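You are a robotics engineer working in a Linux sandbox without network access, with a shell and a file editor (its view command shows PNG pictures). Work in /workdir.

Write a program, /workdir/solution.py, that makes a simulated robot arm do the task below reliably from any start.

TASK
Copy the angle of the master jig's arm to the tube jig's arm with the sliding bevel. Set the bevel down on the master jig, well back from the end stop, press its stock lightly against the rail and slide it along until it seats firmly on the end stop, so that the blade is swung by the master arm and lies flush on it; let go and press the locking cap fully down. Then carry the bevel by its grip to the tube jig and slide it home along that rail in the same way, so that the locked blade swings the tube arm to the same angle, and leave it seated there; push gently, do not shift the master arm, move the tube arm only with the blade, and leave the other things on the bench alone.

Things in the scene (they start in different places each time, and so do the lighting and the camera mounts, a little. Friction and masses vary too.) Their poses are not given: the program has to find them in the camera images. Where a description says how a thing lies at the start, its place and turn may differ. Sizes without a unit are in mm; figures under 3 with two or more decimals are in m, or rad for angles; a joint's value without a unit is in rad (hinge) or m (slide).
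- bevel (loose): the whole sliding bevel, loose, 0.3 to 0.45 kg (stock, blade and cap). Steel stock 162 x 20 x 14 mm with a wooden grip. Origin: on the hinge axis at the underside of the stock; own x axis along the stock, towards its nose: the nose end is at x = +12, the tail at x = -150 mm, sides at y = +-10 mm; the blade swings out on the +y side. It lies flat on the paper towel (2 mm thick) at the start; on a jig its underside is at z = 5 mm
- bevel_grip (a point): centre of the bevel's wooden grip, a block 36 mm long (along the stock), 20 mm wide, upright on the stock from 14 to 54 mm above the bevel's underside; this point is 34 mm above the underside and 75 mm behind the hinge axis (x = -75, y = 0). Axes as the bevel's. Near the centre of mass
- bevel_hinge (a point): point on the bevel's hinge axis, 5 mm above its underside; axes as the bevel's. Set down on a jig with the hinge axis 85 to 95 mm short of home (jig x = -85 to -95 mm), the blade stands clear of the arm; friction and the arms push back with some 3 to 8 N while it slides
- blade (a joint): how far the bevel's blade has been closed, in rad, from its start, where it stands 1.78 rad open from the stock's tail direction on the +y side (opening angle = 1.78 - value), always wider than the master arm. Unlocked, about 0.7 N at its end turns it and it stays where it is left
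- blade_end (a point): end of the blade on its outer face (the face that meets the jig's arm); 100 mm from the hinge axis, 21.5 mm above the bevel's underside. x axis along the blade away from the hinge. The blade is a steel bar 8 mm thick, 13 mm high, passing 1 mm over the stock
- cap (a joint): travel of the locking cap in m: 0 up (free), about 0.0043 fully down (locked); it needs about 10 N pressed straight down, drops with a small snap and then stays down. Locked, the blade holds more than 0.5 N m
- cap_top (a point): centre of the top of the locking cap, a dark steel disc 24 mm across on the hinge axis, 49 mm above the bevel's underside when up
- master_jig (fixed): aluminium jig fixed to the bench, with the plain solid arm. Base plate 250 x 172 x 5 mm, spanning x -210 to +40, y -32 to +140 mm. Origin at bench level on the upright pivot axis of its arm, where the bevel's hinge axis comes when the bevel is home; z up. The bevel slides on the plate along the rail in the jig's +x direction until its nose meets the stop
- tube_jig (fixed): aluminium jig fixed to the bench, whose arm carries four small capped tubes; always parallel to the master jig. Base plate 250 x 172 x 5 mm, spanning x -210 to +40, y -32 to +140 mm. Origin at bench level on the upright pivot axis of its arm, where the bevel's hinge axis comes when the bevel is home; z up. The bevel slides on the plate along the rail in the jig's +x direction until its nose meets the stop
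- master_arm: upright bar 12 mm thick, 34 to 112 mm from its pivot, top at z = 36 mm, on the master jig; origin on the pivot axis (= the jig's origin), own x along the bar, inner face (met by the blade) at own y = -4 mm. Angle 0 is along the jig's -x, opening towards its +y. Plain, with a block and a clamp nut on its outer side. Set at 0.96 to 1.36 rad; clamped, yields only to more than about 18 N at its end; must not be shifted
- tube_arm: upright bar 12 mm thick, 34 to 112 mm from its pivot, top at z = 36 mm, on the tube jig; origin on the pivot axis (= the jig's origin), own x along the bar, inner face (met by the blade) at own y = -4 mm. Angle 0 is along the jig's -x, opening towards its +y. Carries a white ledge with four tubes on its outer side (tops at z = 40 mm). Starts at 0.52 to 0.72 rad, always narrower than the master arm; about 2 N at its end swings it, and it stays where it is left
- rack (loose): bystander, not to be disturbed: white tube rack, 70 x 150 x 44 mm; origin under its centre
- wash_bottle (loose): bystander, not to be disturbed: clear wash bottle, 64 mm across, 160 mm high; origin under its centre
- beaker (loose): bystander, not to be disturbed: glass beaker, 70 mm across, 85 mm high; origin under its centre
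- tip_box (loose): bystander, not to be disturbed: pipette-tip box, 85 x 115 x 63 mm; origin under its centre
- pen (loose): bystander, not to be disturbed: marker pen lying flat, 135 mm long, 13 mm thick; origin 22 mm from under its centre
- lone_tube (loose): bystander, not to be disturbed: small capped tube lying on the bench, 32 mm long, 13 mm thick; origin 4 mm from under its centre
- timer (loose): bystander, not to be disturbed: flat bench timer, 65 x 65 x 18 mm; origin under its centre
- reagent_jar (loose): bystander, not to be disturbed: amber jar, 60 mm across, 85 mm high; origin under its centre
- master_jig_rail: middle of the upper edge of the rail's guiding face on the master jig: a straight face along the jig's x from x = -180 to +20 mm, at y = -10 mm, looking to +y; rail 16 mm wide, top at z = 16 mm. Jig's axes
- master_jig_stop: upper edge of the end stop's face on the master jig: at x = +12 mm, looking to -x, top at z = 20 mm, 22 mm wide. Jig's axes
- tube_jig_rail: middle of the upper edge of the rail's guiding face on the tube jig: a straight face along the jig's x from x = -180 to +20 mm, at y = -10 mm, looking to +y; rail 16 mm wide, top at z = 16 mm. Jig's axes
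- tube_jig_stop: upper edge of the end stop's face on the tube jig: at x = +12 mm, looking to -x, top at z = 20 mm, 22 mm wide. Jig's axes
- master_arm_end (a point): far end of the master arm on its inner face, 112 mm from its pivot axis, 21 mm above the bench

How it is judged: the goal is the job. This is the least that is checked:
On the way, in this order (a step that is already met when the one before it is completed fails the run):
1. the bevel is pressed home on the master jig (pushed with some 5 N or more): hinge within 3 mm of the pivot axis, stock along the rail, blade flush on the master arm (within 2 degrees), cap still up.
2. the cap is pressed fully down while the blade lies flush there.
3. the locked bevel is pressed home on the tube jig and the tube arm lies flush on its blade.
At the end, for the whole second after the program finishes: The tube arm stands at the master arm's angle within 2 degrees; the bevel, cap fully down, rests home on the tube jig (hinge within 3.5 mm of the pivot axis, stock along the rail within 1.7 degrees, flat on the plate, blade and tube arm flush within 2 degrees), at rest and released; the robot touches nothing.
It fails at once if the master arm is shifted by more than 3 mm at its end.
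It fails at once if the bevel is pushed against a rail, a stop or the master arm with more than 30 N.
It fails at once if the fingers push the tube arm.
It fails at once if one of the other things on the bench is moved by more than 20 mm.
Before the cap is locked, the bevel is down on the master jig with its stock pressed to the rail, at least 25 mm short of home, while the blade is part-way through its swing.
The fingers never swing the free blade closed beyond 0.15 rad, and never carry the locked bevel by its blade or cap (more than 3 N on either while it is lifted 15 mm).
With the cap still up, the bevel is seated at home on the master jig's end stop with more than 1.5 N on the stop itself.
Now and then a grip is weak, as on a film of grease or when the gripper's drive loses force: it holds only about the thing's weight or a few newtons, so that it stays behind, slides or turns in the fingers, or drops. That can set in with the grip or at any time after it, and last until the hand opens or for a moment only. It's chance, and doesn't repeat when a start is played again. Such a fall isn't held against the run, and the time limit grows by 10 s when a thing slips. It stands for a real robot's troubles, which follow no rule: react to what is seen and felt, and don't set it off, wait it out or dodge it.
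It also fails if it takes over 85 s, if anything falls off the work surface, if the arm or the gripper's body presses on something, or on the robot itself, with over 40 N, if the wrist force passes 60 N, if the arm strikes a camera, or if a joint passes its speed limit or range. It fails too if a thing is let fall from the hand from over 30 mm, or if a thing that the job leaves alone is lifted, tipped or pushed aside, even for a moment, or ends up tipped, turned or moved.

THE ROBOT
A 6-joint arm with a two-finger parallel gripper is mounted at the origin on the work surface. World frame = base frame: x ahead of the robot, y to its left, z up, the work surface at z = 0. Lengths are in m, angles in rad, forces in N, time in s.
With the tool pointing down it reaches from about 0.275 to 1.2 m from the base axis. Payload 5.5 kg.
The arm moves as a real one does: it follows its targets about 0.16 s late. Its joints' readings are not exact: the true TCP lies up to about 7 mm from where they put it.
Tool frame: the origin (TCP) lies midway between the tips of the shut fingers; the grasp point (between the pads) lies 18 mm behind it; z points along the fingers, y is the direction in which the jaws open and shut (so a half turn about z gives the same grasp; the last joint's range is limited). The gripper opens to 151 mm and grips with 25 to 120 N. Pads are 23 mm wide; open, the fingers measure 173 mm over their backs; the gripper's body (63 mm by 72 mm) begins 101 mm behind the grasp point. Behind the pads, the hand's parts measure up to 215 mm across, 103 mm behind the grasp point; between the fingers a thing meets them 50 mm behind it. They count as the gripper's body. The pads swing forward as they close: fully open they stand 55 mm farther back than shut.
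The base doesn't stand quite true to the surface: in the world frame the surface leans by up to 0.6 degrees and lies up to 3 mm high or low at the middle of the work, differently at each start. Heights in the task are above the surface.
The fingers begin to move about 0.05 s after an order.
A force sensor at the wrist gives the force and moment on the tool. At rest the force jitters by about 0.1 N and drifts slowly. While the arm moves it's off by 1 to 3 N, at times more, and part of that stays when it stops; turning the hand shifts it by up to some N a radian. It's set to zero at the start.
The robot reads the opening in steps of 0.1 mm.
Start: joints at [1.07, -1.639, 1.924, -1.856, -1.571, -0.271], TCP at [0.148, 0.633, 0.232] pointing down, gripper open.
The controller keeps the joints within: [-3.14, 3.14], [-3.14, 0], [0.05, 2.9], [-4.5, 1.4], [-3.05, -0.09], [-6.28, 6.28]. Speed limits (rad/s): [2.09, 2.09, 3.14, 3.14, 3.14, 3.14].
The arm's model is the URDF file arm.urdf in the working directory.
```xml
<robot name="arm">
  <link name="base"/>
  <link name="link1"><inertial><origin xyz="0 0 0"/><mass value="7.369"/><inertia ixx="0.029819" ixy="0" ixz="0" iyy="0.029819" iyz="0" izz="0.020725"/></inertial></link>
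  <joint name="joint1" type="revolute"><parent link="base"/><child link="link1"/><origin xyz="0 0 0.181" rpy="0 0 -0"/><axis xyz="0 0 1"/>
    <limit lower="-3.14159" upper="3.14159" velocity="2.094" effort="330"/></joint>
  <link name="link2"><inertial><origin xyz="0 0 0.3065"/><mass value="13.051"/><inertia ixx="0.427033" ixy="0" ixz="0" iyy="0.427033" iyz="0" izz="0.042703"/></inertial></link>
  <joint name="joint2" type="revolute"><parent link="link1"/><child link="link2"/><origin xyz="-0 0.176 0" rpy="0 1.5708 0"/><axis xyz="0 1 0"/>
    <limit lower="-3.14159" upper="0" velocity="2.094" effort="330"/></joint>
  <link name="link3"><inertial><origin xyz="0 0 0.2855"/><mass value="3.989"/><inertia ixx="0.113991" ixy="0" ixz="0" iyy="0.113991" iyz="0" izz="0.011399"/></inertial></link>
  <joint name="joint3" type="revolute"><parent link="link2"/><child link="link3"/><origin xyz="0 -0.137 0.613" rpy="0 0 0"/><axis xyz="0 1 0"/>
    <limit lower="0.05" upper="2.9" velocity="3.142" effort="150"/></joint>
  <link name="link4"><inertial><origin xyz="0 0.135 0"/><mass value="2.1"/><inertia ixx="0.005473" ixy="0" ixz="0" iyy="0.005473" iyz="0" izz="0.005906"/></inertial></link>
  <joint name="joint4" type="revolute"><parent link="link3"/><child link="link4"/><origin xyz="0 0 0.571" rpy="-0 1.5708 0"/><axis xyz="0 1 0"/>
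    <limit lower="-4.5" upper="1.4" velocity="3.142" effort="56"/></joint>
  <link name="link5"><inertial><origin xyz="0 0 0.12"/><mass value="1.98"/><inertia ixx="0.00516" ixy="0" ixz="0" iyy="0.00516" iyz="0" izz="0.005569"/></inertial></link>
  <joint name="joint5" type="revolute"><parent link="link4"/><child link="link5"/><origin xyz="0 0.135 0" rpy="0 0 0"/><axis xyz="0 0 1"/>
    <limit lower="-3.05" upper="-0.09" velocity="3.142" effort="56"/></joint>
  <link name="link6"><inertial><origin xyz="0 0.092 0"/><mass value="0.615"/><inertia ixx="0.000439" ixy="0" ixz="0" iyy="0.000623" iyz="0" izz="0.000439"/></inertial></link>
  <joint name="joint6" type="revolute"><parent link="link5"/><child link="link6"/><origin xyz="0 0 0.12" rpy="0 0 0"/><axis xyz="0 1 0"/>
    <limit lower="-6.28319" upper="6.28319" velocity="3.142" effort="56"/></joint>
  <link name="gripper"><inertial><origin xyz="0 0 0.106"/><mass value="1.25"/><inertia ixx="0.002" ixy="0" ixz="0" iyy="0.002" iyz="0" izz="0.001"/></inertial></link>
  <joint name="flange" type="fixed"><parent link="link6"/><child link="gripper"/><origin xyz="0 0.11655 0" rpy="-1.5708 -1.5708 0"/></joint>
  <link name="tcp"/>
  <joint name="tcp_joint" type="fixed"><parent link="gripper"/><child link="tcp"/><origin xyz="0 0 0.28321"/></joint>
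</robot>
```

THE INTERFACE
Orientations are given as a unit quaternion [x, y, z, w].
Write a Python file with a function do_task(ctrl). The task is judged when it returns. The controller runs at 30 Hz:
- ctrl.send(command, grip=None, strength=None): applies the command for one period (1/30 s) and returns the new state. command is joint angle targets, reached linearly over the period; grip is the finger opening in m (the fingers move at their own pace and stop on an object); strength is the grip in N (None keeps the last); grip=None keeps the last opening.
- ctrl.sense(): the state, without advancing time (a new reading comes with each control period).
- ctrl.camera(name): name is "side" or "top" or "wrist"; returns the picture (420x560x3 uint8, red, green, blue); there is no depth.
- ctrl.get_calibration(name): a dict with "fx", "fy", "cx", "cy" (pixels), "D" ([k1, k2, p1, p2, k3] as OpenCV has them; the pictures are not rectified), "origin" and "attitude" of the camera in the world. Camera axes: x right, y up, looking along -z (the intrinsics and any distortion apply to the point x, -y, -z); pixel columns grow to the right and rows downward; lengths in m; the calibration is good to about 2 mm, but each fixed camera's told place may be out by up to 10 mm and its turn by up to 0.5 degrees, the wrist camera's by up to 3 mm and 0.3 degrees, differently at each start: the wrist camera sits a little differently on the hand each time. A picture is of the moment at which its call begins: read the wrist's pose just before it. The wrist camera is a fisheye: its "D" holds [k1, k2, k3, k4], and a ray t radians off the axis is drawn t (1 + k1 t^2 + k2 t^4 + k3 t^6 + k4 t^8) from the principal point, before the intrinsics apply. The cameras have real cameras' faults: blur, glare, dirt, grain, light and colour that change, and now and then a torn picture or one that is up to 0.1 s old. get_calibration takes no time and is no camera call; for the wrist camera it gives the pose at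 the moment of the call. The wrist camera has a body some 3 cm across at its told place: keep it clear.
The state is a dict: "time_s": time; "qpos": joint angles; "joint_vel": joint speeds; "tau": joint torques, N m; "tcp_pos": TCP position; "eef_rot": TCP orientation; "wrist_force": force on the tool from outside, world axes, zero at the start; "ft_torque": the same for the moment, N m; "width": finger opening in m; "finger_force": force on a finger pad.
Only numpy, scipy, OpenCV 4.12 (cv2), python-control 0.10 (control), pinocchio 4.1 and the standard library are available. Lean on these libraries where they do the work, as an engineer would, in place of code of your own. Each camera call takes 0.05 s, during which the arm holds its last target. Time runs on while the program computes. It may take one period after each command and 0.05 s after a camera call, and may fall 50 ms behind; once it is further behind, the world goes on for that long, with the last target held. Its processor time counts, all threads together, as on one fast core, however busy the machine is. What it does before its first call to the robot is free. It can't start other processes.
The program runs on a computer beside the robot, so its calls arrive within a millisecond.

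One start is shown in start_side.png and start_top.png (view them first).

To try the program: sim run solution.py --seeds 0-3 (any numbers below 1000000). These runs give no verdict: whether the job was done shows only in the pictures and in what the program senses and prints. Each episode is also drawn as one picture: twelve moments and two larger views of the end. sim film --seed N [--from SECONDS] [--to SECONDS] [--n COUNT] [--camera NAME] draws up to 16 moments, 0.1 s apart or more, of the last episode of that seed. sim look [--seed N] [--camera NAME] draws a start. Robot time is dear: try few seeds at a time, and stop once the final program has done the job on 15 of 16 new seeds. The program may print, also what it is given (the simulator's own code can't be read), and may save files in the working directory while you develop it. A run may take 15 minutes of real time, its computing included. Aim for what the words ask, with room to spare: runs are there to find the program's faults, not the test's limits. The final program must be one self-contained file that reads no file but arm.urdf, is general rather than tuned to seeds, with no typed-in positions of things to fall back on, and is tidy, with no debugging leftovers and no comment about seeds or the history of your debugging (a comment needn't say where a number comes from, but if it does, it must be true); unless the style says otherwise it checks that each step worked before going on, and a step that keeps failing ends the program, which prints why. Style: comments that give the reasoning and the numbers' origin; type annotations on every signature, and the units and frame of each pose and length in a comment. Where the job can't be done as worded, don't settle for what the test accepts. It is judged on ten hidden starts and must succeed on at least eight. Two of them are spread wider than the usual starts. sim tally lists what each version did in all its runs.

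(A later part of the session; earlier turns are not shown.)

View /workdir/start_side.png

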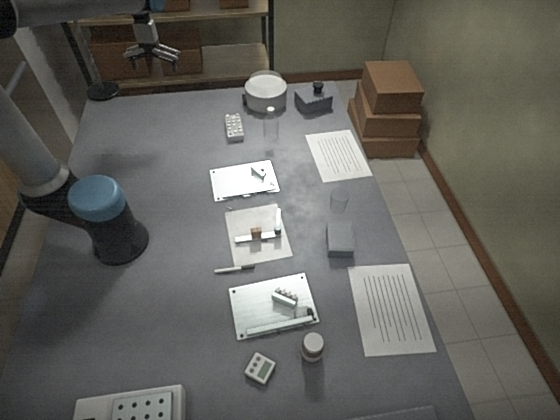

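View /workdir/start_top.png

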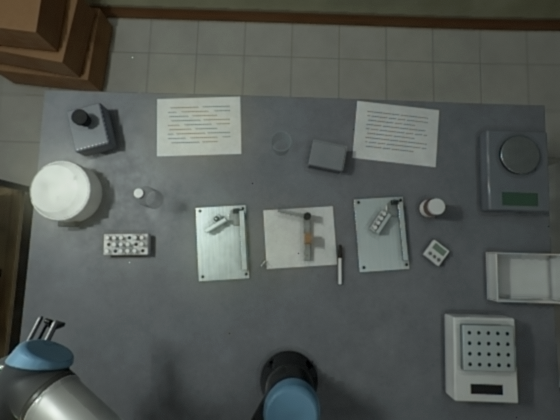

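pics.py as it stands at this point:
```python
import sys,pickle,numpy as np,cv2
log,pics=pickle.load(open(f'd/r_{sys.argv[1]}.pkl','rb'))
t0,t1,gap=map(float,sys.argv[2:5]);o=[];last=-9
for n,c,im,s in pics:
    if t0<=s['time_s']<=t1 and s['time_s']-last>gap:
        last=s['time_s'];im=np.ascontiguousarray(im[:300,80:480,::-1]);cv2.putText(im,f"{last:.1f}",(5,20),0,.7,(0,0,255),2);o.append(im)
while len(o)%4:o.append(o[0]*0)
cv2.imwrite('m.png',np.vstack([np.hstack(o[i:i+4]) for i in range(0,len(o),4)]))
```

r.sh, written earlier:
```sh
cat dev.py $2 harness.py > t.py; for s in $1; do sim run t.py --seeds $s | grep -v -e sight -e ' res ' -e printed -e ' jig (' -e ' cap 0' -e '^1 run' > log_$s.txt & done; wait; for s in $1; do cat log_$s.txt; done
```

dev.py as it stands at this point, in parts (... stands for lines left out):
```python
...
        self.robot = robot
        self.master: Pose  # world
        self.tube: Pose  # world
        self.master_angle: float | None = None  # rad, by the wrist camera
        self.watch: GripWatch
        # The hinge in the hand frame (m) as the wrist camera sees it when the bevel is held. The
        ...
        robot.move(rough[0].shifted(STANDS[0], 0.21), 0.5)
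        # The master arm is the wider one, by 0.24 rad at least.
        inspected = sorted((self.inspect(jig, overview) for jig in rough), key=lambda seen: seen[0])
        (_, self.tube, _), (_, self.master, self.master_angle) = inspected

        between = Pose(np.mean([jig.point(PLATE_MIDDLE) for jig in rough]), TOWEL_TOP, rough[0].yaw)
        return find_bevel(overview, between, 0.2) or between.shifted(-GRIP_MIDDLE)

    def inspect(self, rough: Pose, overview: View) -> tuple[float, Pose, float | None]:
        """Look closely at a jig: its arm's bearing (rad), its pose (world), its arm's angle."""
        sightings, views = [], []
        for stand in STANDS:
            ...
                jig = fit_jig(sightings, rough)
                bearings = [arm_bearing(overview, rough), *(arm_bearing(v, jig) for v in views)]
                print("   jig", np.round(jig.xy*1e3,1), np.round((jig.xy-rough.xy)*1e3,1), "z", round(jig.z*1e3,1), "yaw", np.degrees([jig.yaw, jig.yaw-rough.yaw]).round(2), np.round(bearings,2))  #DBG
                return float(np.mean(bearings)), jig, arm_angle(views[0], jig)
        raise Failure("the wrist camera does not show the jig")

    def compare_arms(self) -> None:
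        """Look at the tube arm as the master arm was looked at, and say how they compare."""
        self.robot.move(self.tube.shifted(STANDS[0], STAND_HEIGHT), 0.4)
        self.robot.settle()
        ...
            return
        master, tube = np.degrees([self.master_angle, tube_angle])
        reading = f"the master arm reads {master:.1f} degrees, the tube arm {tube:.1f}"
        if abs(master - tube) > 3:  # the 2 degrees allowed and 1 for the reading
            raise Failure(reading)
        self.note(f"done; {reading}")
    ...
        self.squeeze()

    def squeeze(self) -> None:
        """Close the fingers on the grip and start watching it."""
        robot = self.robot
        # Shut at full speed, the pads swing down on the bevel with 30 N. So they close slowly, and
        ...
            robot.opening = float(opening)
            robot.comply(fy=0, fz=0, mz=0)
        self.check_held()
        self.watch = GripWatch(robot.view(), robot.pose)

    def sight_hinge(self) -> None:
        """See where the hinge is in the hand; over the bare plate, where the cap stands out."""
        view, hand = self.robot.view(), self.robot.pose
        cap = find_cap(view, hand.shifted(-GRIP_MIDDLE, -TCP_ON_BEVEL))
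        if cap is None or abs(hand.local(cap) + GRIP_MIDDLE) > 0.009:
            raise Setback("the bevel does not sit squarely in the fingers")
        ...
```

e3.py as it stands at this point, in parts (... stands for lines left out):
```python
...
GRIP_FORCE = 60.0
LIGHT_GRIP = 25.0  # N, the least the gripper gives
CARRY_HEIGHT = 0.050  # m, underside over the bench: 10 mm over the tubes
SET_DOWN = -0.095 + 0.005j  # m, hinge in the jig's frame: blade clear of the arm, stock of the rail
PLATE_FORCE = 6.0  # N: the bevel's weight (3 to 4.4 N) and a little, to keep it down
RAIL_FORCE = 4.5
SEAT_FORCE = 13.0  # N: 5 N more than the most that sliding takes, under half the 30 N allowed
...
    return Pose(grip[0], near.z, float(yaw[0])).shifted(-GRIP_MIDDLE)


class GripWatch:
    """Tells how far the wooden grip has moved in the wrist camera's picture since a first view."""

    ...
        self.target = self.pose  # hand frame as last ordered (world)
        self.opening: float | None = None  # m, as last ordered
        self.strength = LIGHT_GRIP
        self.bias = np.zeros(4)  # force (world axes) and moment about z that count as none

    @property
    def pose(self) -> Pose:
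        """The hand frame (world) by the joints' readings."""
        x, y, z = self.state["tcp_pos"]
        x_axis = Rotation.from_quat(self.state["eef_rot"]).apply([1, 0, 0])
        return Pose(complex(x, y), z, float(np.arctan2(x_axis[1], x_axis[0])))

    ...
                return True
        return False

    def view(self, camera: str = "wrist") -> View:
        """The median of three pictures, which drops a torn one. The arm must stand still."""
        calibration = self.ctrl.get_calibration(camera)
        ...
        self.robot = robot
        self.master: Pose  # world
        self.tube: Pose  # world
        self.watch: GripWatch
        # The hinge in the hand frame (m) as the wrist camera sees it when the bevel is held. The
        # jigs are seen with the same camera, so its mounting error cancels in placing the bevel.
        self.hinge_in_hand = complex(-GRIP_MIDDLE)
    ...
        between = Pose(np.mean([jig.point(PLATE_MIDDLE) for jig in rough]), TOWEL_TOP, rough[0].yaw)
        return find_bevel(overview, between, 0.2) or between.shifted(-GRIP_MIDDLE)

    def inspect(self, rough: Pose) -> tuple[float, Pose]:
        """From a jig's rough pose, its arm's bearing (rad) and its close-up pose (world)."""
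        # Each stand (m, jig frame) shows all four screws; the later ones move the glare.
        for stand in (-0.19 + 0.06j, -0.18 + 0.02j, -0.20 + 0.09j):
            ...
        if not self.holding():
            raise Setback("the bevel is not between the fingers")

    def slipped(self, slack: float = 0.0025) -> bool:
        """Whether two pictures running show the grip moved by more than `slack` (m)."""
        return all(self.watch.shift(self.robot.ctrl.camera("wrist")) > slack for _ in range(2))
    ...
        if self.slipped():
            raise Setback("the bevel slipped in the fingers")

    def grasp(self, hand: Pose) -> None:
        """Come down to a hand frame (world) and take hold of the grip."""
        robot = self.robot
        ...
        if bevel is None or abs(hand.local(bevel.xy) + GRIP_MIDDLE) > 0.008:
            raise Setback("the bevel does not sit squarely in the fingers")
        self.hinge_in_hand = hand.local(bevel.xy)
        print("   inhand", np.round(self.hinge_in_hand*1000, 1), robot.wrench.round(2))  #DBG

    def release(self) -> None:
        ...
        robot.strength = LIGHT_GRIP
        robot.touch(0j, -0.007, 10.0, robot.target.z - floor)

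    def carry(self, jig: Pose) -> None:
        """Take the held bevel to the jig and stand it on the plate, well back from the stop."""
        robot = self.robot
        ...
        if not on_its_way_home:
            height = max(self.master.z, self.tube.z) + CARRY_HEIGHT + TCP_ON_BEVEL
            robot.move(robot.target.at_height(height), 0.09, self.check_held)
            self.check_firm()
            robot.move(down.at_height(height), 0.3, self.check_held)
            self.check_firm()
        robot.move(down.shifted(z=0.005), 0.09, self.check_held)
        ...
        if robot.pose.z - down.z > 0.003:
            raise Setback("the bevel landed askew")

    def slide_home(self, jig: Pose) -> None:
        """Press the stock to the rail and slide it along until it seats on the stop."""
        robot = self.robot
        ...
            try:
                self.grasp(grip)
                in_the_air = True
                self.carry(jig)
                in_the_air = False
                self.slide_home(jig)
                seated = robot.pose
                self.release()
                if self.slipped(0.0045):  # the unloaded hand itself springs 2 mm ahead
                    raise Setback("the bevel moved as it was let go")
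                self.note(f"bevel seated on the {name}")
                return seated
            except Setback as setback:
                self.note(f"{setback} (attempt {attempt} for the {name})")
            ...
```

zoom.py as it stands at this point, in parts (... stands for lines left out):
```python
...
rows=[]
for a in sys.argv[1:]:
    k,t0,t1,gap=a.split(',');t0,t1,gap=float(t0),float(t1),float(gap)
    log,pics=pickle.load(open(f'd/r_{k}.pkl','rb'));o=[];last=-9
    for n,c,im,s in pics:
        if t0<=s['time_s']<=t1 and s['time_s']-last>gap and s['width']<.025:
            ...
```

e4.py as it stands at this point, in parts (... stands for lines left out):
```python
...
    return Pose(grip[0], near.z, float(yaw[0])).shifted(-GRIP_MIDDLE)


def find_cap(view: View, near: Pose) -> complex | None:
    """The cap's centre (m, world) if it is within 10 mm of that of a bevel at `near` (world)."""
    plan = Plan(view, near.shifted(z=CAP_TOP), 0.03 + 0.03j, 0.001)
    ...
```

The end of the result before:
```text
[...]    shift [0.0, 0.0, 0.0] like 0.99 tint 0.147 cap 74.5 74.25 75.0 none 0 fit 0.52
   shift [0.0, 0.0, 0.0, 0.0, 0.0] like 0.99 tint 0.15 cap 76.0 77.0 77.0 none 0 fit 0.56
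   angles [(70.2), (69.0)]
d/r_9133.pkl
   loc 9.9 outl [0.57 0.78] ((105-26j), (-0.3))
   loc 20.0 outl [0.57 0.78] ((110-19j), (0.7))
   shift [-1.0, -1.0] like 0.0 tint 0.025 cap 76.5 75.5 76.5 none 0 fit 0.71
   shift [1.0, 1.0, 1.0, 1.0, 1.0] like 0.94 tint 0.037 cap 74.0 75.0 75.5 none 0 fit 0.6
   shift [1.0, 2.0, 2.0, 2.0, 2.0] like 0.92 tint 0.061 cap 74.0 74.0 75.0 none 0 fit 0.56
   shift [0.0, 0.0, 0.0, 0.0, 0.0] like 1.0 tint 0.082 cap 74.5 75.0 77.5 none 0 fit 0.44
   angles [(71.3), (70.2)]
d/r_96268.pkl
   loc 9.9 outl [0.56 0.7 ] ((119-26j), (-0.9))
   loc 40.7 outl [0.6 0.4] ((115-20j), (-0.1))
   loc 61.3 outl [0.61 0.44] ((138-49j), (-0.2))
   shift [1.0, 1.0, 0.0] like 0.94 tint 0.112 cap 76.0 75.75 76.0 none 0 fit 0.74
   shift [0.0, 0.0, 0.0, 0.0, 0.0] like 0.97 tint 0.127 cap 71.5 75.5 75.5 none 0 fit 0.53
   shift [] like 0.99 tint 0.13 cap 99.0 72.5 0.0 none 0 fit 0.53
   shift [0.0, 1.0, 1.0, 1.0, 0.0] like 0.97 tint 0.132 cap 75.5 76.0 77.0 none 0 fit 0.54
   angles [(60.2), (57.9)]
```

```bash
cd /workdir; python - <<'E'
exec(open('ed.py').read())
rep("  # rad, by the wrist camera","  # rad, by a fixed camera")
rep('''        (_, self.tube, _), (_, self.master, self.master_angle) = inspected
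''','''        (_, self.tube), (_, self.master) = inspected
        self.master_angle = arm_angle(
            overview, min(rough, key=lambda jig: abs(jig.xy - self.master.xy)))
''')
rep('''-> tuple[float, Pose, float | None]:
        """Look closely at a jig: its arm's bearing (rad), its pose (world), its arm's angle."""''','''-> tuple[float, Pose]:
        """From a jig's rough pose, its arm's bearing (rad) and its close-up pose (world)."""''')
rep("jig, arm_angle(views[0], jig)","jig")
rep('"""Look at the tube arm as the master arm was looked at, and say how they compare."""','"""Look at the tube arm and say how it compares with the master arm."""')
rep("> 3:  # the 2 degrees allowed and 1 for the reading","> 4:  # the 2 degrees allowed, and 1 for each reading")
between('    def slipped(','    def grasp(','''    def cap_in_hand(self) -> complex | None:
        """The cap (m, hand frame) in one quick picture; the arm may be moving."""
        robot = self.robot
        hand, calibration = robot.pose, robot.ctrl.get_calibration("wrist")
        return find_cap(View(robot.ctrl.camera("wrist"), calibration, True), hand)

    def check_not_left_behind(self) -> None:
        """Raise a Setback if two pictures running show that the hand has slid along the grip."""
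        self.check_held()
        for _ in range(2):
            cap = self.cap_in_hand()
            # Next to the dark stop the cap reads up to 4 mm off.
            if cap is None or (self.hinge_in_hand - cap).real < 0.0055:
                return
        raise Setback("the fingers slid along the grip")

    def sinkage(self) -> float | None:
        """How far (m) the bevel may have sunk in the fingers; None if it cannot be seen."""
        shift = self.watch.shift(self.robot.view().image)
        print("   shift", shift)  #DBG
        return None if shift is None else shift / 0.4

''')
between('''        view, hand = self.robot.view(), self.robot.pose
        cap = find_cap''','''        print("   inhand"''','''        cap = find_cap(self.robot.view(), self.robot.pose)
        if cap is None:
            self.note("glare hides the cap: going by the last sight of it")
        elif abs(cap + GRIP_MIDDLE) > 0.01:
            raise Setback("the bevel does not sit squarely in the fingers")
        else:
            self.hinge_in_hand = cap
''')
between('''    def carry(''','''    def slide_home''','''    def over_landing(self, jig: Pose, height: float) -> Pose:
        """The hand frame (world) that holds the bevel `height` (m) over its landing on a jig."""
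        return jig.shifted(SET_DOWN - self.hinge_in_hand, PLATE_TOP + TCP_ON_BEVEL + height)

    def carry(self, jig: Pose) -> None:
        """Take the held bevel to above the jig's plate, well back from the stop."""
        robot = self.robot
        # Up, back and sideways at once frees the stock and the blade from any rail, stop and arm.
        robot.move(robot.target.shifted(-0.008 + 0.003j, 0.005), 0.04, self.check_held)
        place = jig.local(robot.target.xy)
        if (-0.2 < place.real < GRIP_MIDDLE and abs(place.imag - 0.01) < 0.012
                and abs(wrap(robot.target.yaw - jig.yaw)) < 0.1):
            # It lies along this rail already, and nothing is in the way back.
            robot.move(self.over_landing(jig, HOVER), 0.12, self.check_held)
            return
        height = max(self.master.z, self.tube.z) + CARRY_HEIGHT + TCP_ON_BEVEL
        robot.move(robot.target.at_height(height), 0.09, self.check_held)
        if (self.sinkage() or 0.0) > MOST_SINKAGE:
            raise Setback("the bevel sank in the fingers")
        robot.move(self.over_landing(jig, 0.0).at_height(height), 0.3, self.check_held)

    def set_down(self, jig: Pose) -> None:
        """Let the bevel down until it is felt to stand on the plate."""
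        robot = self.robot
        sunk = self.sinkage()
        self.check_held()
        self.sight_hinge()
        level = self.over_landing(jig, 0.0).z
        # The quick way down ends where the bevel is sure to hang clear; unseen, it all goes by feel.
        hover = robot.target.z - level
        if sunk is not None:
            hover = min(hover, HOVER + sunk)
        robot.move(self.over_landing(jig, hover), 0.09, self.check_held)
        robot.settle()
        landed = robot.touch(0j, -0.009, 2.5, hover + 0.011)
        self.check_held()
        off_height = robot.pose.z - level
        print("   plate", round(off_height*1000, 1))  #DBG
        if not landed or off_height > MOST_SINKAGE:
            raise Setback("the plate was not felt where it should be")
        # A bevel that has tipped in the fingers lands early (2.5 mm at one end is 2 degrees); one
        # that was picked off a rail lands late, and the fingers would foul this rail.
        if abs(off_height) > 0.0025:
            self.note("the bevel landed off height: letting it lie flat and gripping it again")
            self.release()
            robot.move(robot.target.at_height(level), 0.05)
            self.squeeze()
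            self.sight_hinge()

''')
rep('''PLATE_FORCE = 6.0''','''MOST_SINKAGE = 0.012  # m: more, and little of the pads is left on the grip or of the room below
PLATE_FORCE = 6.0''')
rep('''                self.carry(jig)
''','''                self.carry(jig)
                self.set_down(jig)
''')
s=s.replace("self.check_firm()","self.check_not_left_behind()")
rep('''                seated = robot.pose
                self.release()
                if self.slipped(0.0055):  # the unloaded hand itself springs 2 mm ahead
''','''                seated = robot.pose
                self.watch = GripWatch(robot.view(), seated)
                self.release()
                # The unloaded hand itself springs 2 mm ahead.
                if (self.watch.shift(robot.view().image) or 0.0) > 0.0045:
''')
save()
E
cat > t6.py <<'E'
from dev import *
import glob,pickle,sys,io,contextlib
def hand(s):
    R=Rotation.from_quat(s['eef_rot']).as_matrix();return Pose(complex(*s['tcp_pos'][:2]),s['tcp_pos'][2],np.arctan2(R[1,0],R[0,0]))
rows=[]
for k in sys.argv[1:]:
    log,pics=pickle.load(open(f'd/r_{k}.pkl','rb'));rel=[];lt=-9
    for n,c,im,s in pics:
        if n=='wrist' and s['width']>.03 and s['tcp_pos'][2]<.05 and s['time_s']-lt>1: rel.append((hand(s),View(im,c,True)));lt=s['time_s']
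    o=[]
    for h,v in rel[0],rel[-1]:
        g=h.shifted(.075).at_height(0)
        with contextlib.redirect_stdout(io.StringIO()):
            p=Plan(v,g.shifted(-.03+.06j,.005),.1+.1j,.001);d=p.peaks(p.dark_spots(.0035),.03,.004,50)
        far=d[np.abs(d-g.point(SCREWS[2])).argmin()]; j=Pose(far,0,h.yaw).shifted(-SCREWS[2]).at_height(h.z-.027)
        p=Plan(v,j.shifted(-.02+.065j,ARM_TOP),.06+.075j,.00035);im=p.rgb[...,::-1];im=np.clip((im-im.min())/(im.max()-im.min())*255,0,255).astype(np.uint8).copy()
        for a in range(50,90,4):
            al=-np.exp(-1j*np.radians(a))
            for rr in np.linspace(.04,.13,10):
                q=(al*rr-1j*al*.004+.08+.01j)/.00035;cv2.circle(im,(int(q.real),int(q.imag)),1,(0,0,255),-1)
        o.append(im)
    rows.append(np.hstack(o))
cv2.imwrite('m.png',np.vstack([np.hstack(rows[i:i+2]) for i in range(0,len(rows),2)]))
E
python t6.py 96268 21942 9133 72806 67167 38146
```

View /workdir/m.png

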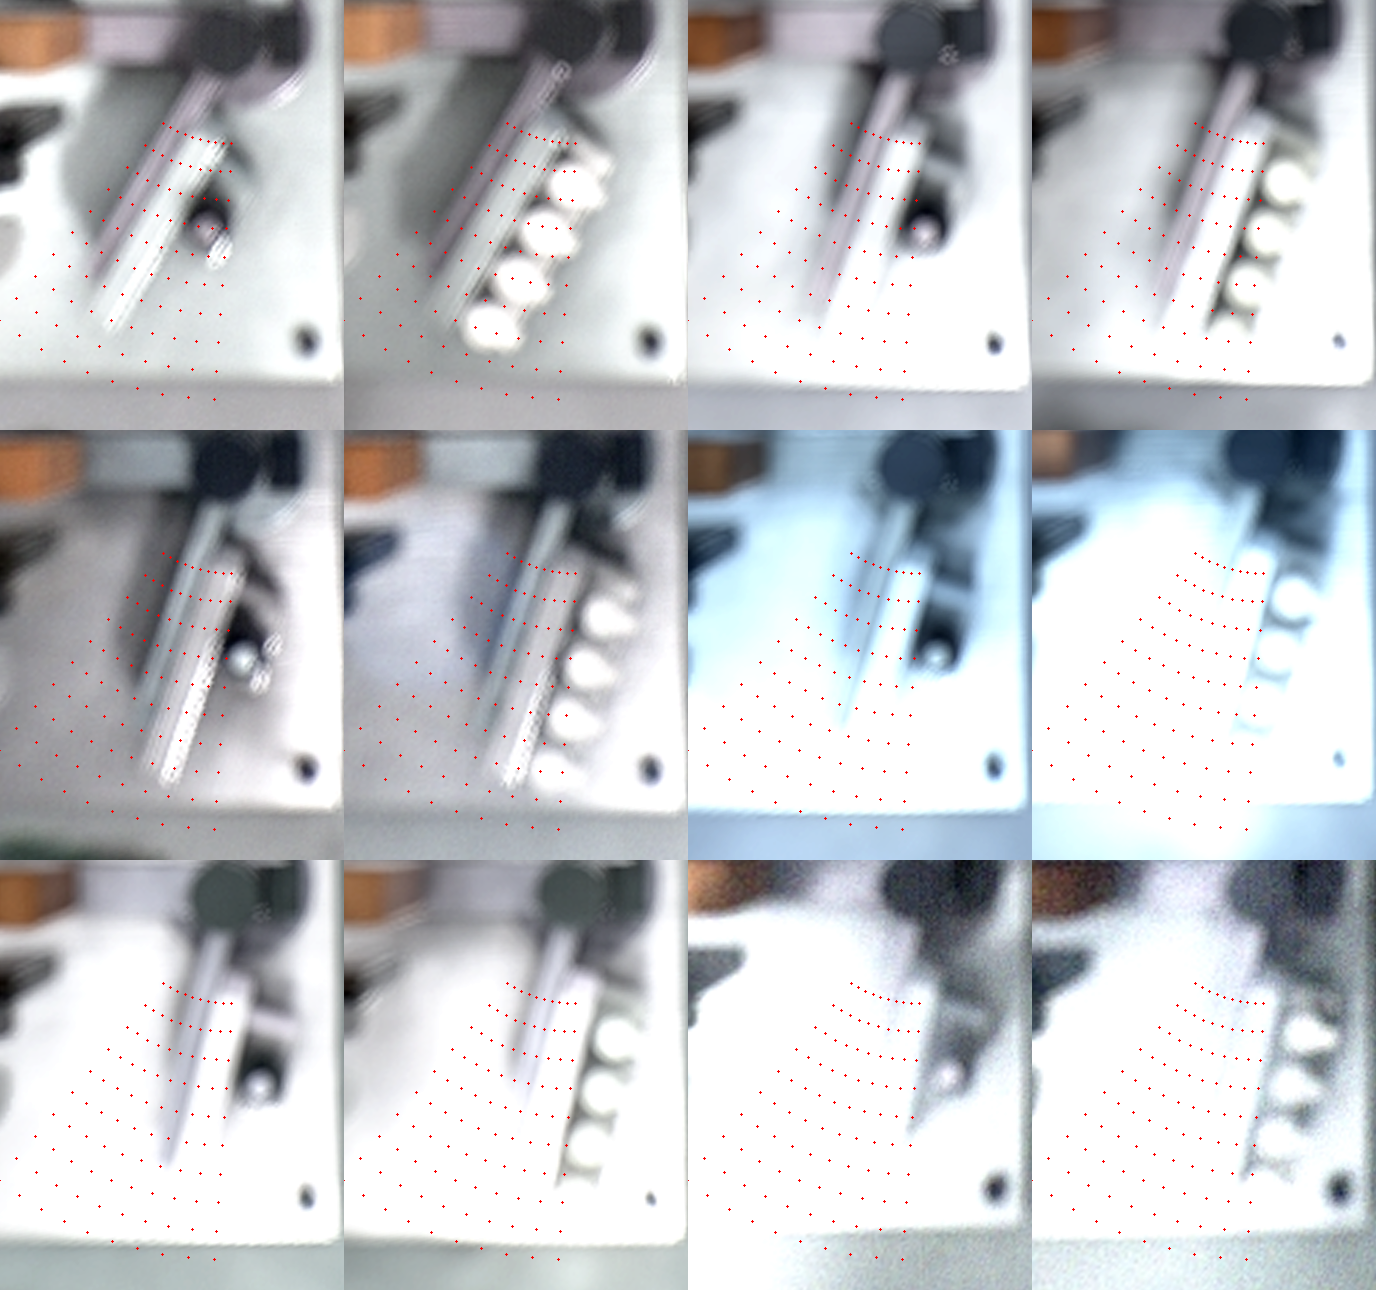

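```bash
cd /workdir; cat > inj.py <<'E'

_carry=Job.carry; _held=Job.check_held; _n={'c':0,'on':None}
def carry(self,jig):
    _n['c']+=1; _n['on']=(jig,self.robot.target.xy) if jig is self.tube and not _n.get('done') else None
    _carry(self,jig)
def held(self):
    if _n['on']:
        jig,a=_n['on']; key=int(self.robot.ctrl.get_calibration('top')['origin'][0]*1e7)%3
        left=jig.local(self.robot.pose.xy).imag
        tot=jig.local(a).imag
        trig=abs(left)<abs(tot)*.5 if key==0 else (abs(left)<.04 if key==1 else abs(left)<abs(tot)-.02)
        if trig:
            _n['done']=True; _n['on']=None; print('INJECT',key,round(left,3),self.robot.state['time_s']); self.robot.opening=.022; _n['k']=6
    elif _n.get('k'):
        _n['k']-=1
        if not _n['k']: self.robot.opening=0.
    _held(self)
Job.carry=carry; Job.check_held=held
E
sh r.sh "10 11 12 13" inj.py
```

```text
seed 10: ran (65.72 s)
  peaks (forces smoothed over 0.04 s; joint_speed as a share of its limit): {'wrist_N': 21.49, 'joint_speed': 0.58}
    key 52591
       outl [0.38 0.79]
       outl [0.64 0.77]
       shift 0.0
       shift 0.001
       inhand (74.5+4.5j)
       plate 0.7
       rail (-95+2j) 19.2667
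       stop (-2.3+1j) 5.9 24.9
       seat [-12.7    4.18   6.95   0.18] 0.25 (-0.6+1.2j)
     26.6 s  bevel seated on the master jig
       captop 1.1
     31.9 s  cap stays 4.7 mm down
       shift 0.0
    INJECT 2 0.565 37.5167
     38.1 s  the bevel is not between the fingers (attempt 1 for the tube jig)
       outl [0.35 0.7 ]
       outl [0.28 0.72]
     43.6 s  the bevel is not between the fingers (attempt 2 for the tube jig)
       outl [0.28 0.68]
     48.5 s  the bevel is not between the fingers (attempt 3 for the tube jig)
       outl [0.26 0.7 ]
     53.4 s  the bevel is not between the fingers (attempt 4 for the tube jig)
       outl [0.28 0.69]
     58.3 s  the bevel is not between the fingers (attempt 5 for the tube jig)
       outl [0.27 0.69]
     63.1 s  the bevel is not between the fingers (attempt 6 for the tube jig)
    Gave up: the bevel could not be seated on the tube jig.
seed 10 drawn, picture: /workdir/pics/film_33_10.png
seed 11: ran (63.13 s, 0.05 s of it while the program computed)
  peaks (forces smoothed over 0.04 s; joint_speed as a share of its limit): {'wrist_N': 20.79, 'joint_speed': 0.56}
    key 92524
       outl [0.3  0.73]
       outl [0.55 0.77]
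       shift 0.001
       shift 0.0
       inhand (75+1j)
       plate -0.2
       rail (-95+3.2j) 18.9833
       stop (-2.6+2.3j) 6.5 24.55
       seat [-13.03   4.22   7.43   0.18] -0.02 (-1+2.2j)
     26.2 s  bevel seated on the master jig
       captop 2.1
     31.3 s  cap stays 4.7 mm down
       shift 0.0
    INJECT 0 0.29 38.3
     38.9 s  the bevel is not between the fingers (attempt 1 for the tube jig)
       outl [0.53 0.72]
       outl [0.54 0.7 ]
       shift 0.0
       shift 0.0
       inhand (76-5j)
       plate 0.7
       rail (-95-1.8j) 52.1667
       stop (-1.6-3.6j) 8.6 57.9667
       seat [-12.65   4.85   6.6    0.18] -0.6 (-0.8-3.9j)
     59.7 s  bevel seated on the tube jig
     61.7 s  done; the master arm reads 65.9 degrees, the tube arm 66.2
seed 11 drawn, picture: /workdir/pics/film_35_11.png
seed 12: ran (64.08 s)
  peaks (forces smoothed over 0.04 s; joint_speed as a share of its limit): {'wrist_N': 21.57, 'joint_speed': 0.58}
    key 86268
       outl [0.42 0.79]
       outl [0.59 0.74]
       shift 0.0
       shift 0.001
       inhand (75-2j)
       plate -0.1
       rail (-95-0.8j) 20.9
       stop (-2.2-1.4j) 6.2 26.5667
       seat [-12.62   4.96   7.05   0.18] 0.17 (-1-1.8j)
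     28.3 s  bevel seated on the master jig
       captop -0.1
     33.8 s  cap stays 4.7 mm down
       shift 0.0
    INJECT 0 -0.288 40.65
     41.3 s  the bevel is not between the fingers (attempt 1 for the tube jig)
       outl [0.59 0.71]
       outl [0.57 0.74]
       shift 0.0
       shift 0.001
       inhand (75.5+2.5j)
       plate 0.5
       rail (-95+2.8j) 53.4167
       stop (-2.9+2j) 7.9 58.9167
       seat [-12.78   4.32   6.8    0.17] 0.45 (-1.5+2.1j)
     60.6 s  bevel seated on the tube jig
     62.6 s  done; the master arm reads 65.0 degrees, the tube arm 65.0
seed 12 drawn, picture: /workdir/pics/film_34_12.png
seed 13: ran (64.62 s, 0.07 s of it while the program computed)
  peaks (forces smoothed over 0.04 s; joint_speed as a share of its limit): {'wrist_N': 21.38, 'joint_speed': 0.57}
    key 11040
       outl [0.35 0.76]
       outl [0.6  0.75]
       shift 0.0
       shift 0.001
       inhand (75-4j)
       plate 1.3
       rail (-95-0.8j) 20.9
       stop (-1.1-1.6j) 6.3 26.8
       seat [-12.51   4.83   6.76   0.17] -0.03 (-0-2j)
     28.5 s  bevel seated on the master jig
       captop -1.5
     34.1 s  cap stays 4.7 mm down
       shift 0.0
    INJECT 1 -0.035 42.15
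     42.8 s  the bevel is not between the fingers (attempt 1 for the tube jig)
       outl [0.64 0.7 ]
       shift 0.0
       inhand (80.5-7j)
       plate 0.5
       rail (-95-4.8j) 52.5833
       stop (2.9-5.8j) 8.1 59.3833
       seat [-12.84   4.25   6.82   0.18] -0.02 (4.2-5.8j)
     61.1 s  bevel seated on the tube jig
     63.1 s  done; the master arm reads 74.5 degrees, the tube arm 74.5
seed 13 drawn, picture: /workdir/pics/film_36_13.png
```

```bash
cd /workdir; python pics.py 52591 36 50 .5; cp m.png m1.png; python pics.py 11040 41 62 2;  python -c "
import cv2,numpy as np
cv2.imwrite('m1.png',np.vstack([cv2.imread(f) for f in ('m1.png','m.png')]))"; sim film --seed 10 --from 37.4 --to 44 --n 12 --camera wrist
```

View /workdir/m1.png

View /workdir/pics/film_33_10.png

```text
picture: /workdir/pics/part_0_10.png
```

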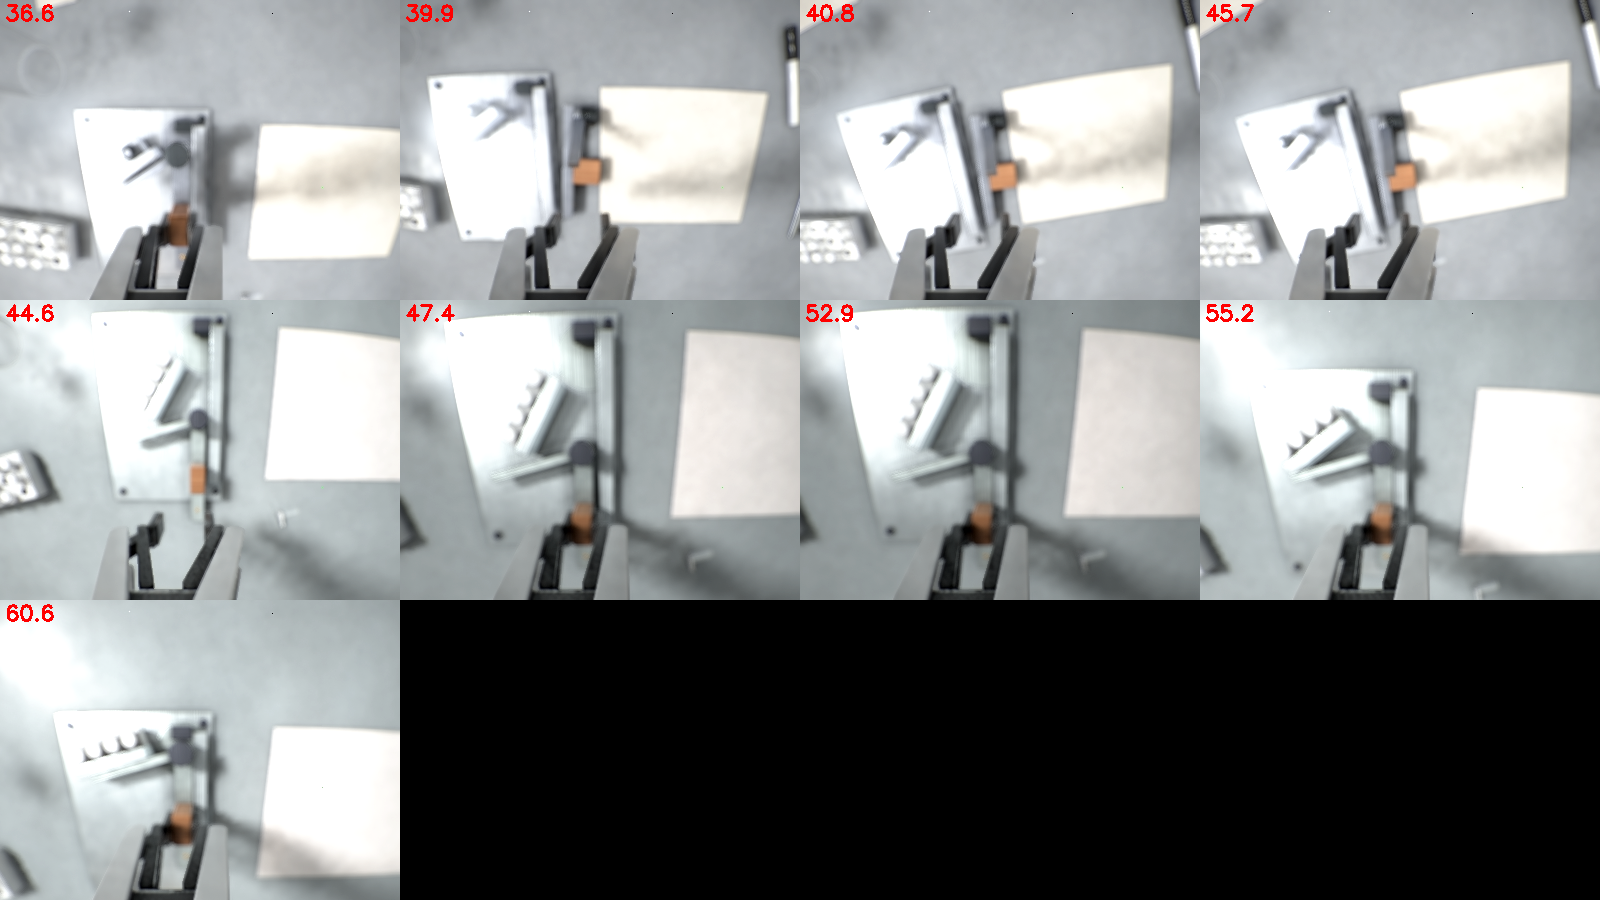

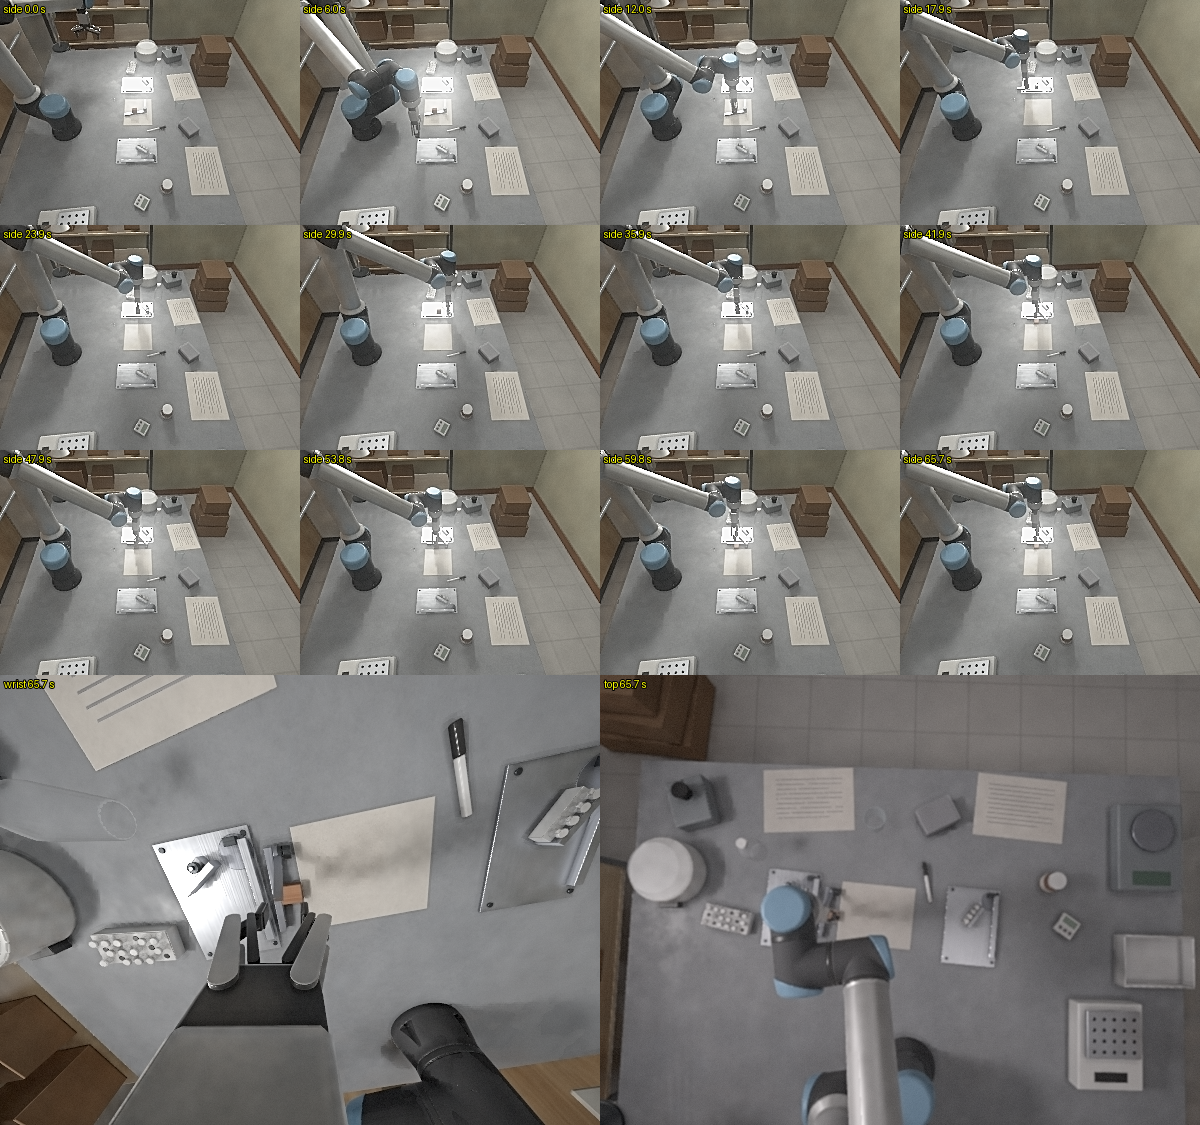

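```bash
cd /workdir; python - <<'E'
exec(open('ed.py').read())
between('def find_cap(','class GripWatch','''def find_cap(view: View) -> complex | None:
    """The held bevel's cap (m, hand frame) in a view calibrated in that frame; None if not seen.

    It is sought from 25 mm behind its usual place, where a slip takes it, to 10 mm ahead.
    """
    usual = Pose(complex(-GRIP_MIDDLE), CAP_TOP - TCP_ON_BEVEL, 0.0)
    plan = Plan(view, usual, 0.04 + 0.025j, 0.001)
    places = usual.point(0.0005 * (np.arange(-50, 21)[:, None] + 1j * np.arange(-18, 19)).ravel())
    fit = plan.across(plan.edges(plan.grey, 30), places[:, None] + CAP_RIM, np.sign(CAP_RIM))
    return complex(places[fit.argmax()]) if fit.max() > 0.25 else None


''')
between('class GripWatch','# -----','''def grip_silhouette(view: View) -> Array | None:
    """The held grip, 1 mm to the pixel, from a view calibrated in the hand frame; None in glare."""
    wood = Plan(view, Pose(0.005 + 0j, GRIP_TOP - TCP_ON_BEVEL, 0.0), 0.055 + 0.038j, 0.001).wood()
    tint = float(np.percentile(wood, 95))
    # Clipped, it does not change as light and shade play on the grip's faces.
    return np.clip(wood / tint, 0.25, 0.5) if tint > 0.03 else None


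def grip_shift(before: Array | None, after: Array | None) -> float | None:
    """How far (m, up to 20 mm) the grip moved between two silhouettes; None if it is unclear."""
    if before is None or after is None:
        return None
    match = cv2.matchTemplate(after, before[20:-20, 20:-20], cv2.TM_CCOEFF_NORMED)
    _, likeness, _, (x, y) = cv2.minMaxLoc(match)
    return 0.001 * float(np.hypot(x - 20, y - 20)) if likeness > 0.7 else None


''')
rep('''        self.bias = np.zeros(4)  # force (world axes) and moment about z that count as none
''','''        self.bias = np.zeros(4)  # force (world axes) and moment about z that count as none
        # The wrist camera's calibration in the hand frame, where it holds while the arm moves.
        seen, unturn = ctrl.get_calibration("wrist"), Rotation.from_euler("z", -self.target.yaw)
        self.camera_on_hand = {
            **seen, "origin": unturn.apply(seen["origin"] - self.state["tcp_pos"]),
            "attitude": (unturn * Rotation.from_quat(seen["attitude"])).as_quat()}
''')
between('    def view(self','# -----','''    def _picture(self, camera: str, count: int) -> Array:
        """The median of an odd count of pictures; three are enough to drop a torn one."""
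        return np.sort([self.ctrl.camera(camera) for _ in range(count)], axis=0)[count // 2]

    def view(self, camera: str = "wrist") -> View:
        """A view calibrated in the world. The arm must stand still."""
        calibration = self.ctrl.get_calibration(camera)
        return View(self._picture(camera, 3), calibration, camera == "wrist")

    def hand_view(self, count: int = 3) -> View:
        """A wrist view calibrated in the hand frame, for what is held. The arm may be moving."""
        return View(self._picture("wrist", count), self.camera_on_hand, True)


''')
rep("        self.watch: GripWatch\n","        self.gripped: Array | None = None  # the grip's silhouette when the fingers last closed\n")
between('    def cap_in_hand','    def check_not_left','')
rep("cap = self.cap_in_hand()","cap = find_cap(self.robot.hand_view(1))")
rep("cap = find_cap(self.robot.view(), self.robot.pose)","cap = find_cap(self.robot.hand_view())")
rep('''        shift = self.watch.shift(self.robot.view().image)
''','''        shift = grip_shift(self.gripped, grip_silhouette(self.robot.hand_view()))
''')
rep('''        return None if shift is None else shift / 0.4''','''        # The camera sees the grip's front edge from 77 mm ahead and 190 mm above.
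        return None if shift is None else shift * 190 / 77''')
rep("self.watch = GripWatch(robot.view(), robot.pose)","self.gripped = grip_silhouette(robot.hand_view())")
rep("and start watching it","and note how it looks in them")
between('''                self.watch = GripWatch(robot.view(), seated)''','''                    raise Setback("the bevel moved''','''                before = grip_silhouette(robot.hand_view())
                self.release()
                # The unloaded hand itself springs 2 mm ahead.
                if (grip_shift(before, grip_silhouette(robot.hand_view())) or 0.0) > 0.0045:
''')
rep('''        # Up, back and sideways at once frees the stock and the blade from any rail, stop and arm.
        robot.move(robot.target.shifted(-0.008 + 0.003j, 0.005), 0.04, self.check_held)
''','''        if on_plate(self.master, robot.target.xy) or on_plate(self.tube, robot.target.xy):
            # Up, back and sideways at once frees the stock and the blade from rail, stop and arm.
            robot.move(robot.target.shifted(-0.008 + 0.003j, 0.005), 0.04, self.check_held)
''')
rep('''        if (self.sinkage() or 0.0) > MOST_SINKAGE:
''','''        # A bevel that is seen to sink is put back: dropped on a rail, it could roll onto its side.
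        if (self.sinkage() or 0.0) > 0.006:
''')
rep('''MOST_SINKAGE = 0.012  # m: more, and little of the pads is left on the grip or of the room below
''','')
rep('''        if not landed or off_height > MOST_SINKAGE:
''','''        # Much too early, it is badly askew or rests on an arm, and cannot just be let go.
        if not landed or off_height > 0.012:
''')
rep("SET_DOWN = -0.095","SET_DOWN = -0.094")
save()
E
python - <<'E'
from dev import *
r=Robot.__new__(Robot); r.model=pin.buildModelFromUrdf("arm.urdf"); r.data=r.model.createData(); r.tcp=r.model.getFrameId("tcp")
for z in (.03,.12,.21):
    q=np.array([1.07,-1.639,1.924,-1.856,-1.571,-.271]);a=Pose(.148+.633j,.232,1.34);b=Pose(.45+0j,z,0)
    for u in np.linspace(0,1,40): q=r._solve(a.towards(b,u),q)
    for x in np.arange(.45,.1,-.002):
        try:q=r._solve(Pose(x+0j,z,0),q)
        except Failure: print(z,x,q.round(2));break
E
sh r.sh "14 15 16 17"; sh r.sh "18 19 22 37"
```

```text
0.03 0.17399999999999977 [-1.42 -3.12  2.69 -1.14 -1.57 -1.42]
0.12 0.17199999999999976 [-1.57 -3.06  2.53 -1.04 -1.57 -1.57]
0.21 0.17199999999999976 [-1.57 -2.94  2.37 -1.   -1.57 -1.57]
seed 14: ran (65.2 s)
  peaks (forces smoothed over 0.04 s; joint_speed as a share of its limit): {'wrist_N': 26.19, 'joint_speed': 0.55}
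    key 41583
       outl [0.34 0.81]
       outl [0.58 0.8 ]
       shift 0.004
     13.7 s  the bevel sank in the fingers (attempt 1 for the master jig)
       outl [0.59 0.79]
       shift 0.001
       shift 0.001
       inhand (75.5-1.5j)
       plate -0.0
       rail (-94-0.8j) 29.2833
       stop (-2.3-1.9j) 7.0 34.8833
       seat [-12.9    4.14   7.01   0.17] -0.06 (-0.7-1.9j)
     36.6 s  bevel seated on the master jig
       captop 0.2
     42.0 s  cap stays 4.7 mm down
       shift 0.0
       shift 0.0
       inhand (75-1.5j)
       plate 1.4
       rail (-94+0j) 54.2
       stop (-1.3-1.1j) 9.1 60.0333
       seat [-12.59   4.82   6.45   0.18] -0.21 (-0.4-1.4j)
     61.7 s  bevel seated on the tube jig
     63.8 s  done; the master arm reads 68.5 degrees, the tube arm 68.8
seed 14 drawn, picture: /workdir/pics/film_40_14.png
seed 15: ran (57.06 s, 0.14 s of it while the program computed)
  peaks (forces smoothed over 0.04 s; joint_speed as a share of its limit): {'wrist_N': 21.24, 'joint_speed': 0.55}
    key 67737
       outl [0.38 0.77]
       outl [0.6  0.76]
       shift 0.0
       shift 0.001
       inhand (76.5+1.5j)
       plate 0.5
       rail (-94-1.2j) 19.8333
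       stop (-0.7-1.7j) 6.6 25.8
       seat [-12.89   4.32   7.29   0.17] 0.37 (1-1.8j)
     27.5 s  bevel seated on the master jig
       captop -1.5
     33.1 s  cap stays 4.7 mm down
       shift 0.0
       shift 0.0014142135623730952
       inhand (76+2j)
       plate 1.6
       rail (-94-0.4j) 45.5833
       stop (0.5-1.2j) 7.9 51.8167
       seat [-12.44   4.76   6.39   0.18] -0.02 (1.5-1.5j)
     53.5 s  bevel seated on the tube jig
     55.5 s  done; the master arm reads 61.0 degrees, the tube arm 60.4
seed 15 drawn, picture: /workdir/pics/film_39_15.png
seed 16: ran (55.65 s, 0.13 s of it while the program computed)
  peaks (forces smoothed over 0.04 s; joint_speed as a share of its limit): {'wrist_N': 20.17, 'joint_speed': 0.55}
    key 93678
       outl [0.42 0.79]
       outl [0.55 0.71]
       shift 0.0
       shift 0.0
       inhand (76-0.5j)
       plate 0.1
       rail (-94-0.1j) 19.3667
       stop (-1.1-0.8j) 6.3 25.2333
       seat [-12.97   4.29   7.36   0.17] 0.15 (0.5-0.8j)
     26.9 s  bevel seated on the master jig
       captop -1.2
     32.5 s  cap stays 4.7 mm down
       shift 0.0
       shift 0.0
       inhand (75.5-0.5j)
       plate 1.9
       rail (-94+0.7j) 44.3833
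       stop (-0.1-0.2j) 7.8 50.4833
       seat [-12.52   4.75   6.52   0.19] -0.08 (0.8-0.5j)
     52.2 s  bevel seated on the tube jig
     54.2 s  done; the master arm reads 63.3 degrees, the tube arm 63.6
seed 16 drawn, picture: /workdir/pics/film_37_16.png
seed 17: ran (56.62 s)
  peaks (forces smoothed over 0.04 s; joint_speed as a share of its limit): {'wrist_N': 20.33, 'joint_speed': 0.58}
    key 23627
       outl [0.33 0.74]
       outl [0.6  0.75]
       shift 0.0
       shift 0.001
       inhand (76-0.5j)
       plate 0.2
       rail (-94-0.5j) 19.7333
       stop (-1.6-1.6j) 6.6 25.5
       seat [-12.81   4.18   7.27   0.18] -0.12 (0.1-1.5j)
     27.2 s  bevel seated on the master jig
       captop -1.7
     32.9 s  cap stays 4.6 mm down
       shift 0.0
       shift 0.001
       inhand (75.5-0.5j)
       plate 1.6
       rail (-94+0.3j) 45.4167
       stop (-0.4-0.6j) 8.0 51.45
       seat [-12.56   4.74   6.53   0.18] -0.19 (0.5-0.9j)
     53.1 s  bevel seated on the tube jig
     55.2 s  done; the master arm reads 55.3 degrees, the tube arm 54.4
seed 17 drawn, picture: /workdir/pics/film_38_17.png
seed 18: ran (65.28 s)
  peaks (forces smoothed over 0.04 s; joint_speed as a share of its limit): {'wrist_N': 21.24, 'joint_speed': 0.51}
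    key 6363
       outl [0.34 0.73]
       outl [0.57 0.73]
     13.9 s  the bevel is not between the fingers (attempt 1 for the master jig)
       outl [0.56 0.73]
       shift None
       shift None
       inhand (75.5-1j)
       plate 0.3
       rail (-94+1j) 29.0333
       stop (-1.4-0.1j) 7.1 34.8333
       seat [-12.4    4.84   6.64   0.18] -0.11 (-0.5-0.4j)
     36.5 s  bevel seated on the master jig
       captop -1.1
     42.1 s  cap stays 4.7 mm down
       shift 0.0
       shift 0.0
       inhand (74.5-2j)
       plate 0.5
       rail (-94-0.9j) 54.5167
       stop (-2.3-1.7j) 8.8 60.1167
       seat [-13.02   4.46   7.22   0.18] -0.15 (-1.1-1.9j)
     61.8 s  bevel seated on the tube jig
     63.8 s  done; the master arm reads 76.2 degrees, the tube arm 76.2
seed 18 drawn, picture: /workdir/pics/film_42_18.png
seed 19: ran (56.31 s, 0.06 s of it while the program computed)
  peaks (forces smoothed over 0.04 s; joint_speed as a share of its limit): {'wrist_N': 21.57, 'joint_speed': 0.58}
    key 78135
       outl [0.35 0.71]
       outl [0.6  0.74]
       shift 0.001
       shift 0.001
       inhand (75.5+0.5j)
       plate 0.6
       rail (-94-0.1j) 20.1583
       stop (-1.6-0.4j) 6.2 25.925
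       seat [-12.7    4.94   7.07   0.18] 0.14 (-0.4-0.8j)
     27.6 s  bevel seated on the master jig
       captop 0.1
     33.0 s  cap stays 4.6 mm down
       shift 0.0
       shift 0.0
       inhand (75+0.5j)
       plate 0.4
       rail (-94-1j) 45.4083
       stop (-1.7-2.1j) 7.7 51.1417
       seat [-12.82   4.3    6.86   0.18] -0.06 (-0.4-2j)
     52.8 s  bevel seated on the tube jig
     54.9 s  done; the master arm reads 70.2 degrees, the tube arm 69.6
seed 19 drawn, picture: /workdir/pics/film_41_19.png
seed 22: ran (64.47 s)
  peaks (forces smoothed over 0.04 s; joint_speed as a share of its limit): {'wrist_N': 19.92, 'joint_speed': 0.57}
    key 63242
       outl [0.33 0.79]
       outl [0.58 0.77]
       shift 0.00806225774829855
     13.7 s  the bevel sank in the fingers (attempt 1 for the master jig)
       outl [0.59 0.77]
       shift 0.001
       shift 0.001
       inhand (75.5-1j)
       plate 1.2
       rail (-94+0.3j) 28.3167
       stop (-0.8-0.7j) 6.4 34.25
       seat [-12.59   4.84   6.7    0.18] -0.02 (0.2-1.1j)
     36.0 s  bevel seated on the master jig
       captop 1.3
     41.2 s  cap stays 4.6 mm down
       shift 0.0
       shift 0.0
       inhand (75.5-1j)
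       plate 1.1
       rail (-94-0.4j) 53.4667
       stop (-1.3-2.3j) 7.8 59.3
       seat [-13.01   4.29   7.37   0.17] -0.36 (0.1-2.3j)
     61.0 s  bevel seated on the tube jig
     63.0 s  done; the master arm reads 64.7 degrees, the tube arm 63.0
seed 22 drawn, picture: /workdir/pics/film_43_22.png
seed 37: ran (56.05 s)
  peaks (forces smoothed over 0.04 s; joint_speed as a share of its limit): {'wrist_N': 20.01, 'joint_speed': 0.58}
    key 29945
       outl [0.37 0.76]
       outl [0.49 0.74]
       shift 0.0
       shift 0.001
       inhand (74-0.5j)
       plate 1.1
       rail (-94+1j) 20.0667
       stop (-1.4+0.1j) 6.2 25.8667
       seat [-12.59   4.78   6.79   0.17] -0.0 (-0.4-0.3j)
     27.6 s  bevel seated on the master jig
       captop 2.3
     32.7 s  cap stays 4.7 mm down
       shift 0.0
       shift 0.0
       inhand (74.5-0.5j)
       plate 0.9
       rail (-94+0.2j) 45.0167
       stop (-1.1-1.7j) 7.9 50.8833
       seat [-12.9    4.22   7.21   0.18] -0.34 (0.3-1.6j)
     52.6 s  bevel seated on the tube jig
     54.6 s  done; the pictures are too washed out to compare the arms' angles
seed 37 drawn, picture: /workdir/pics/film_44_37.png
```

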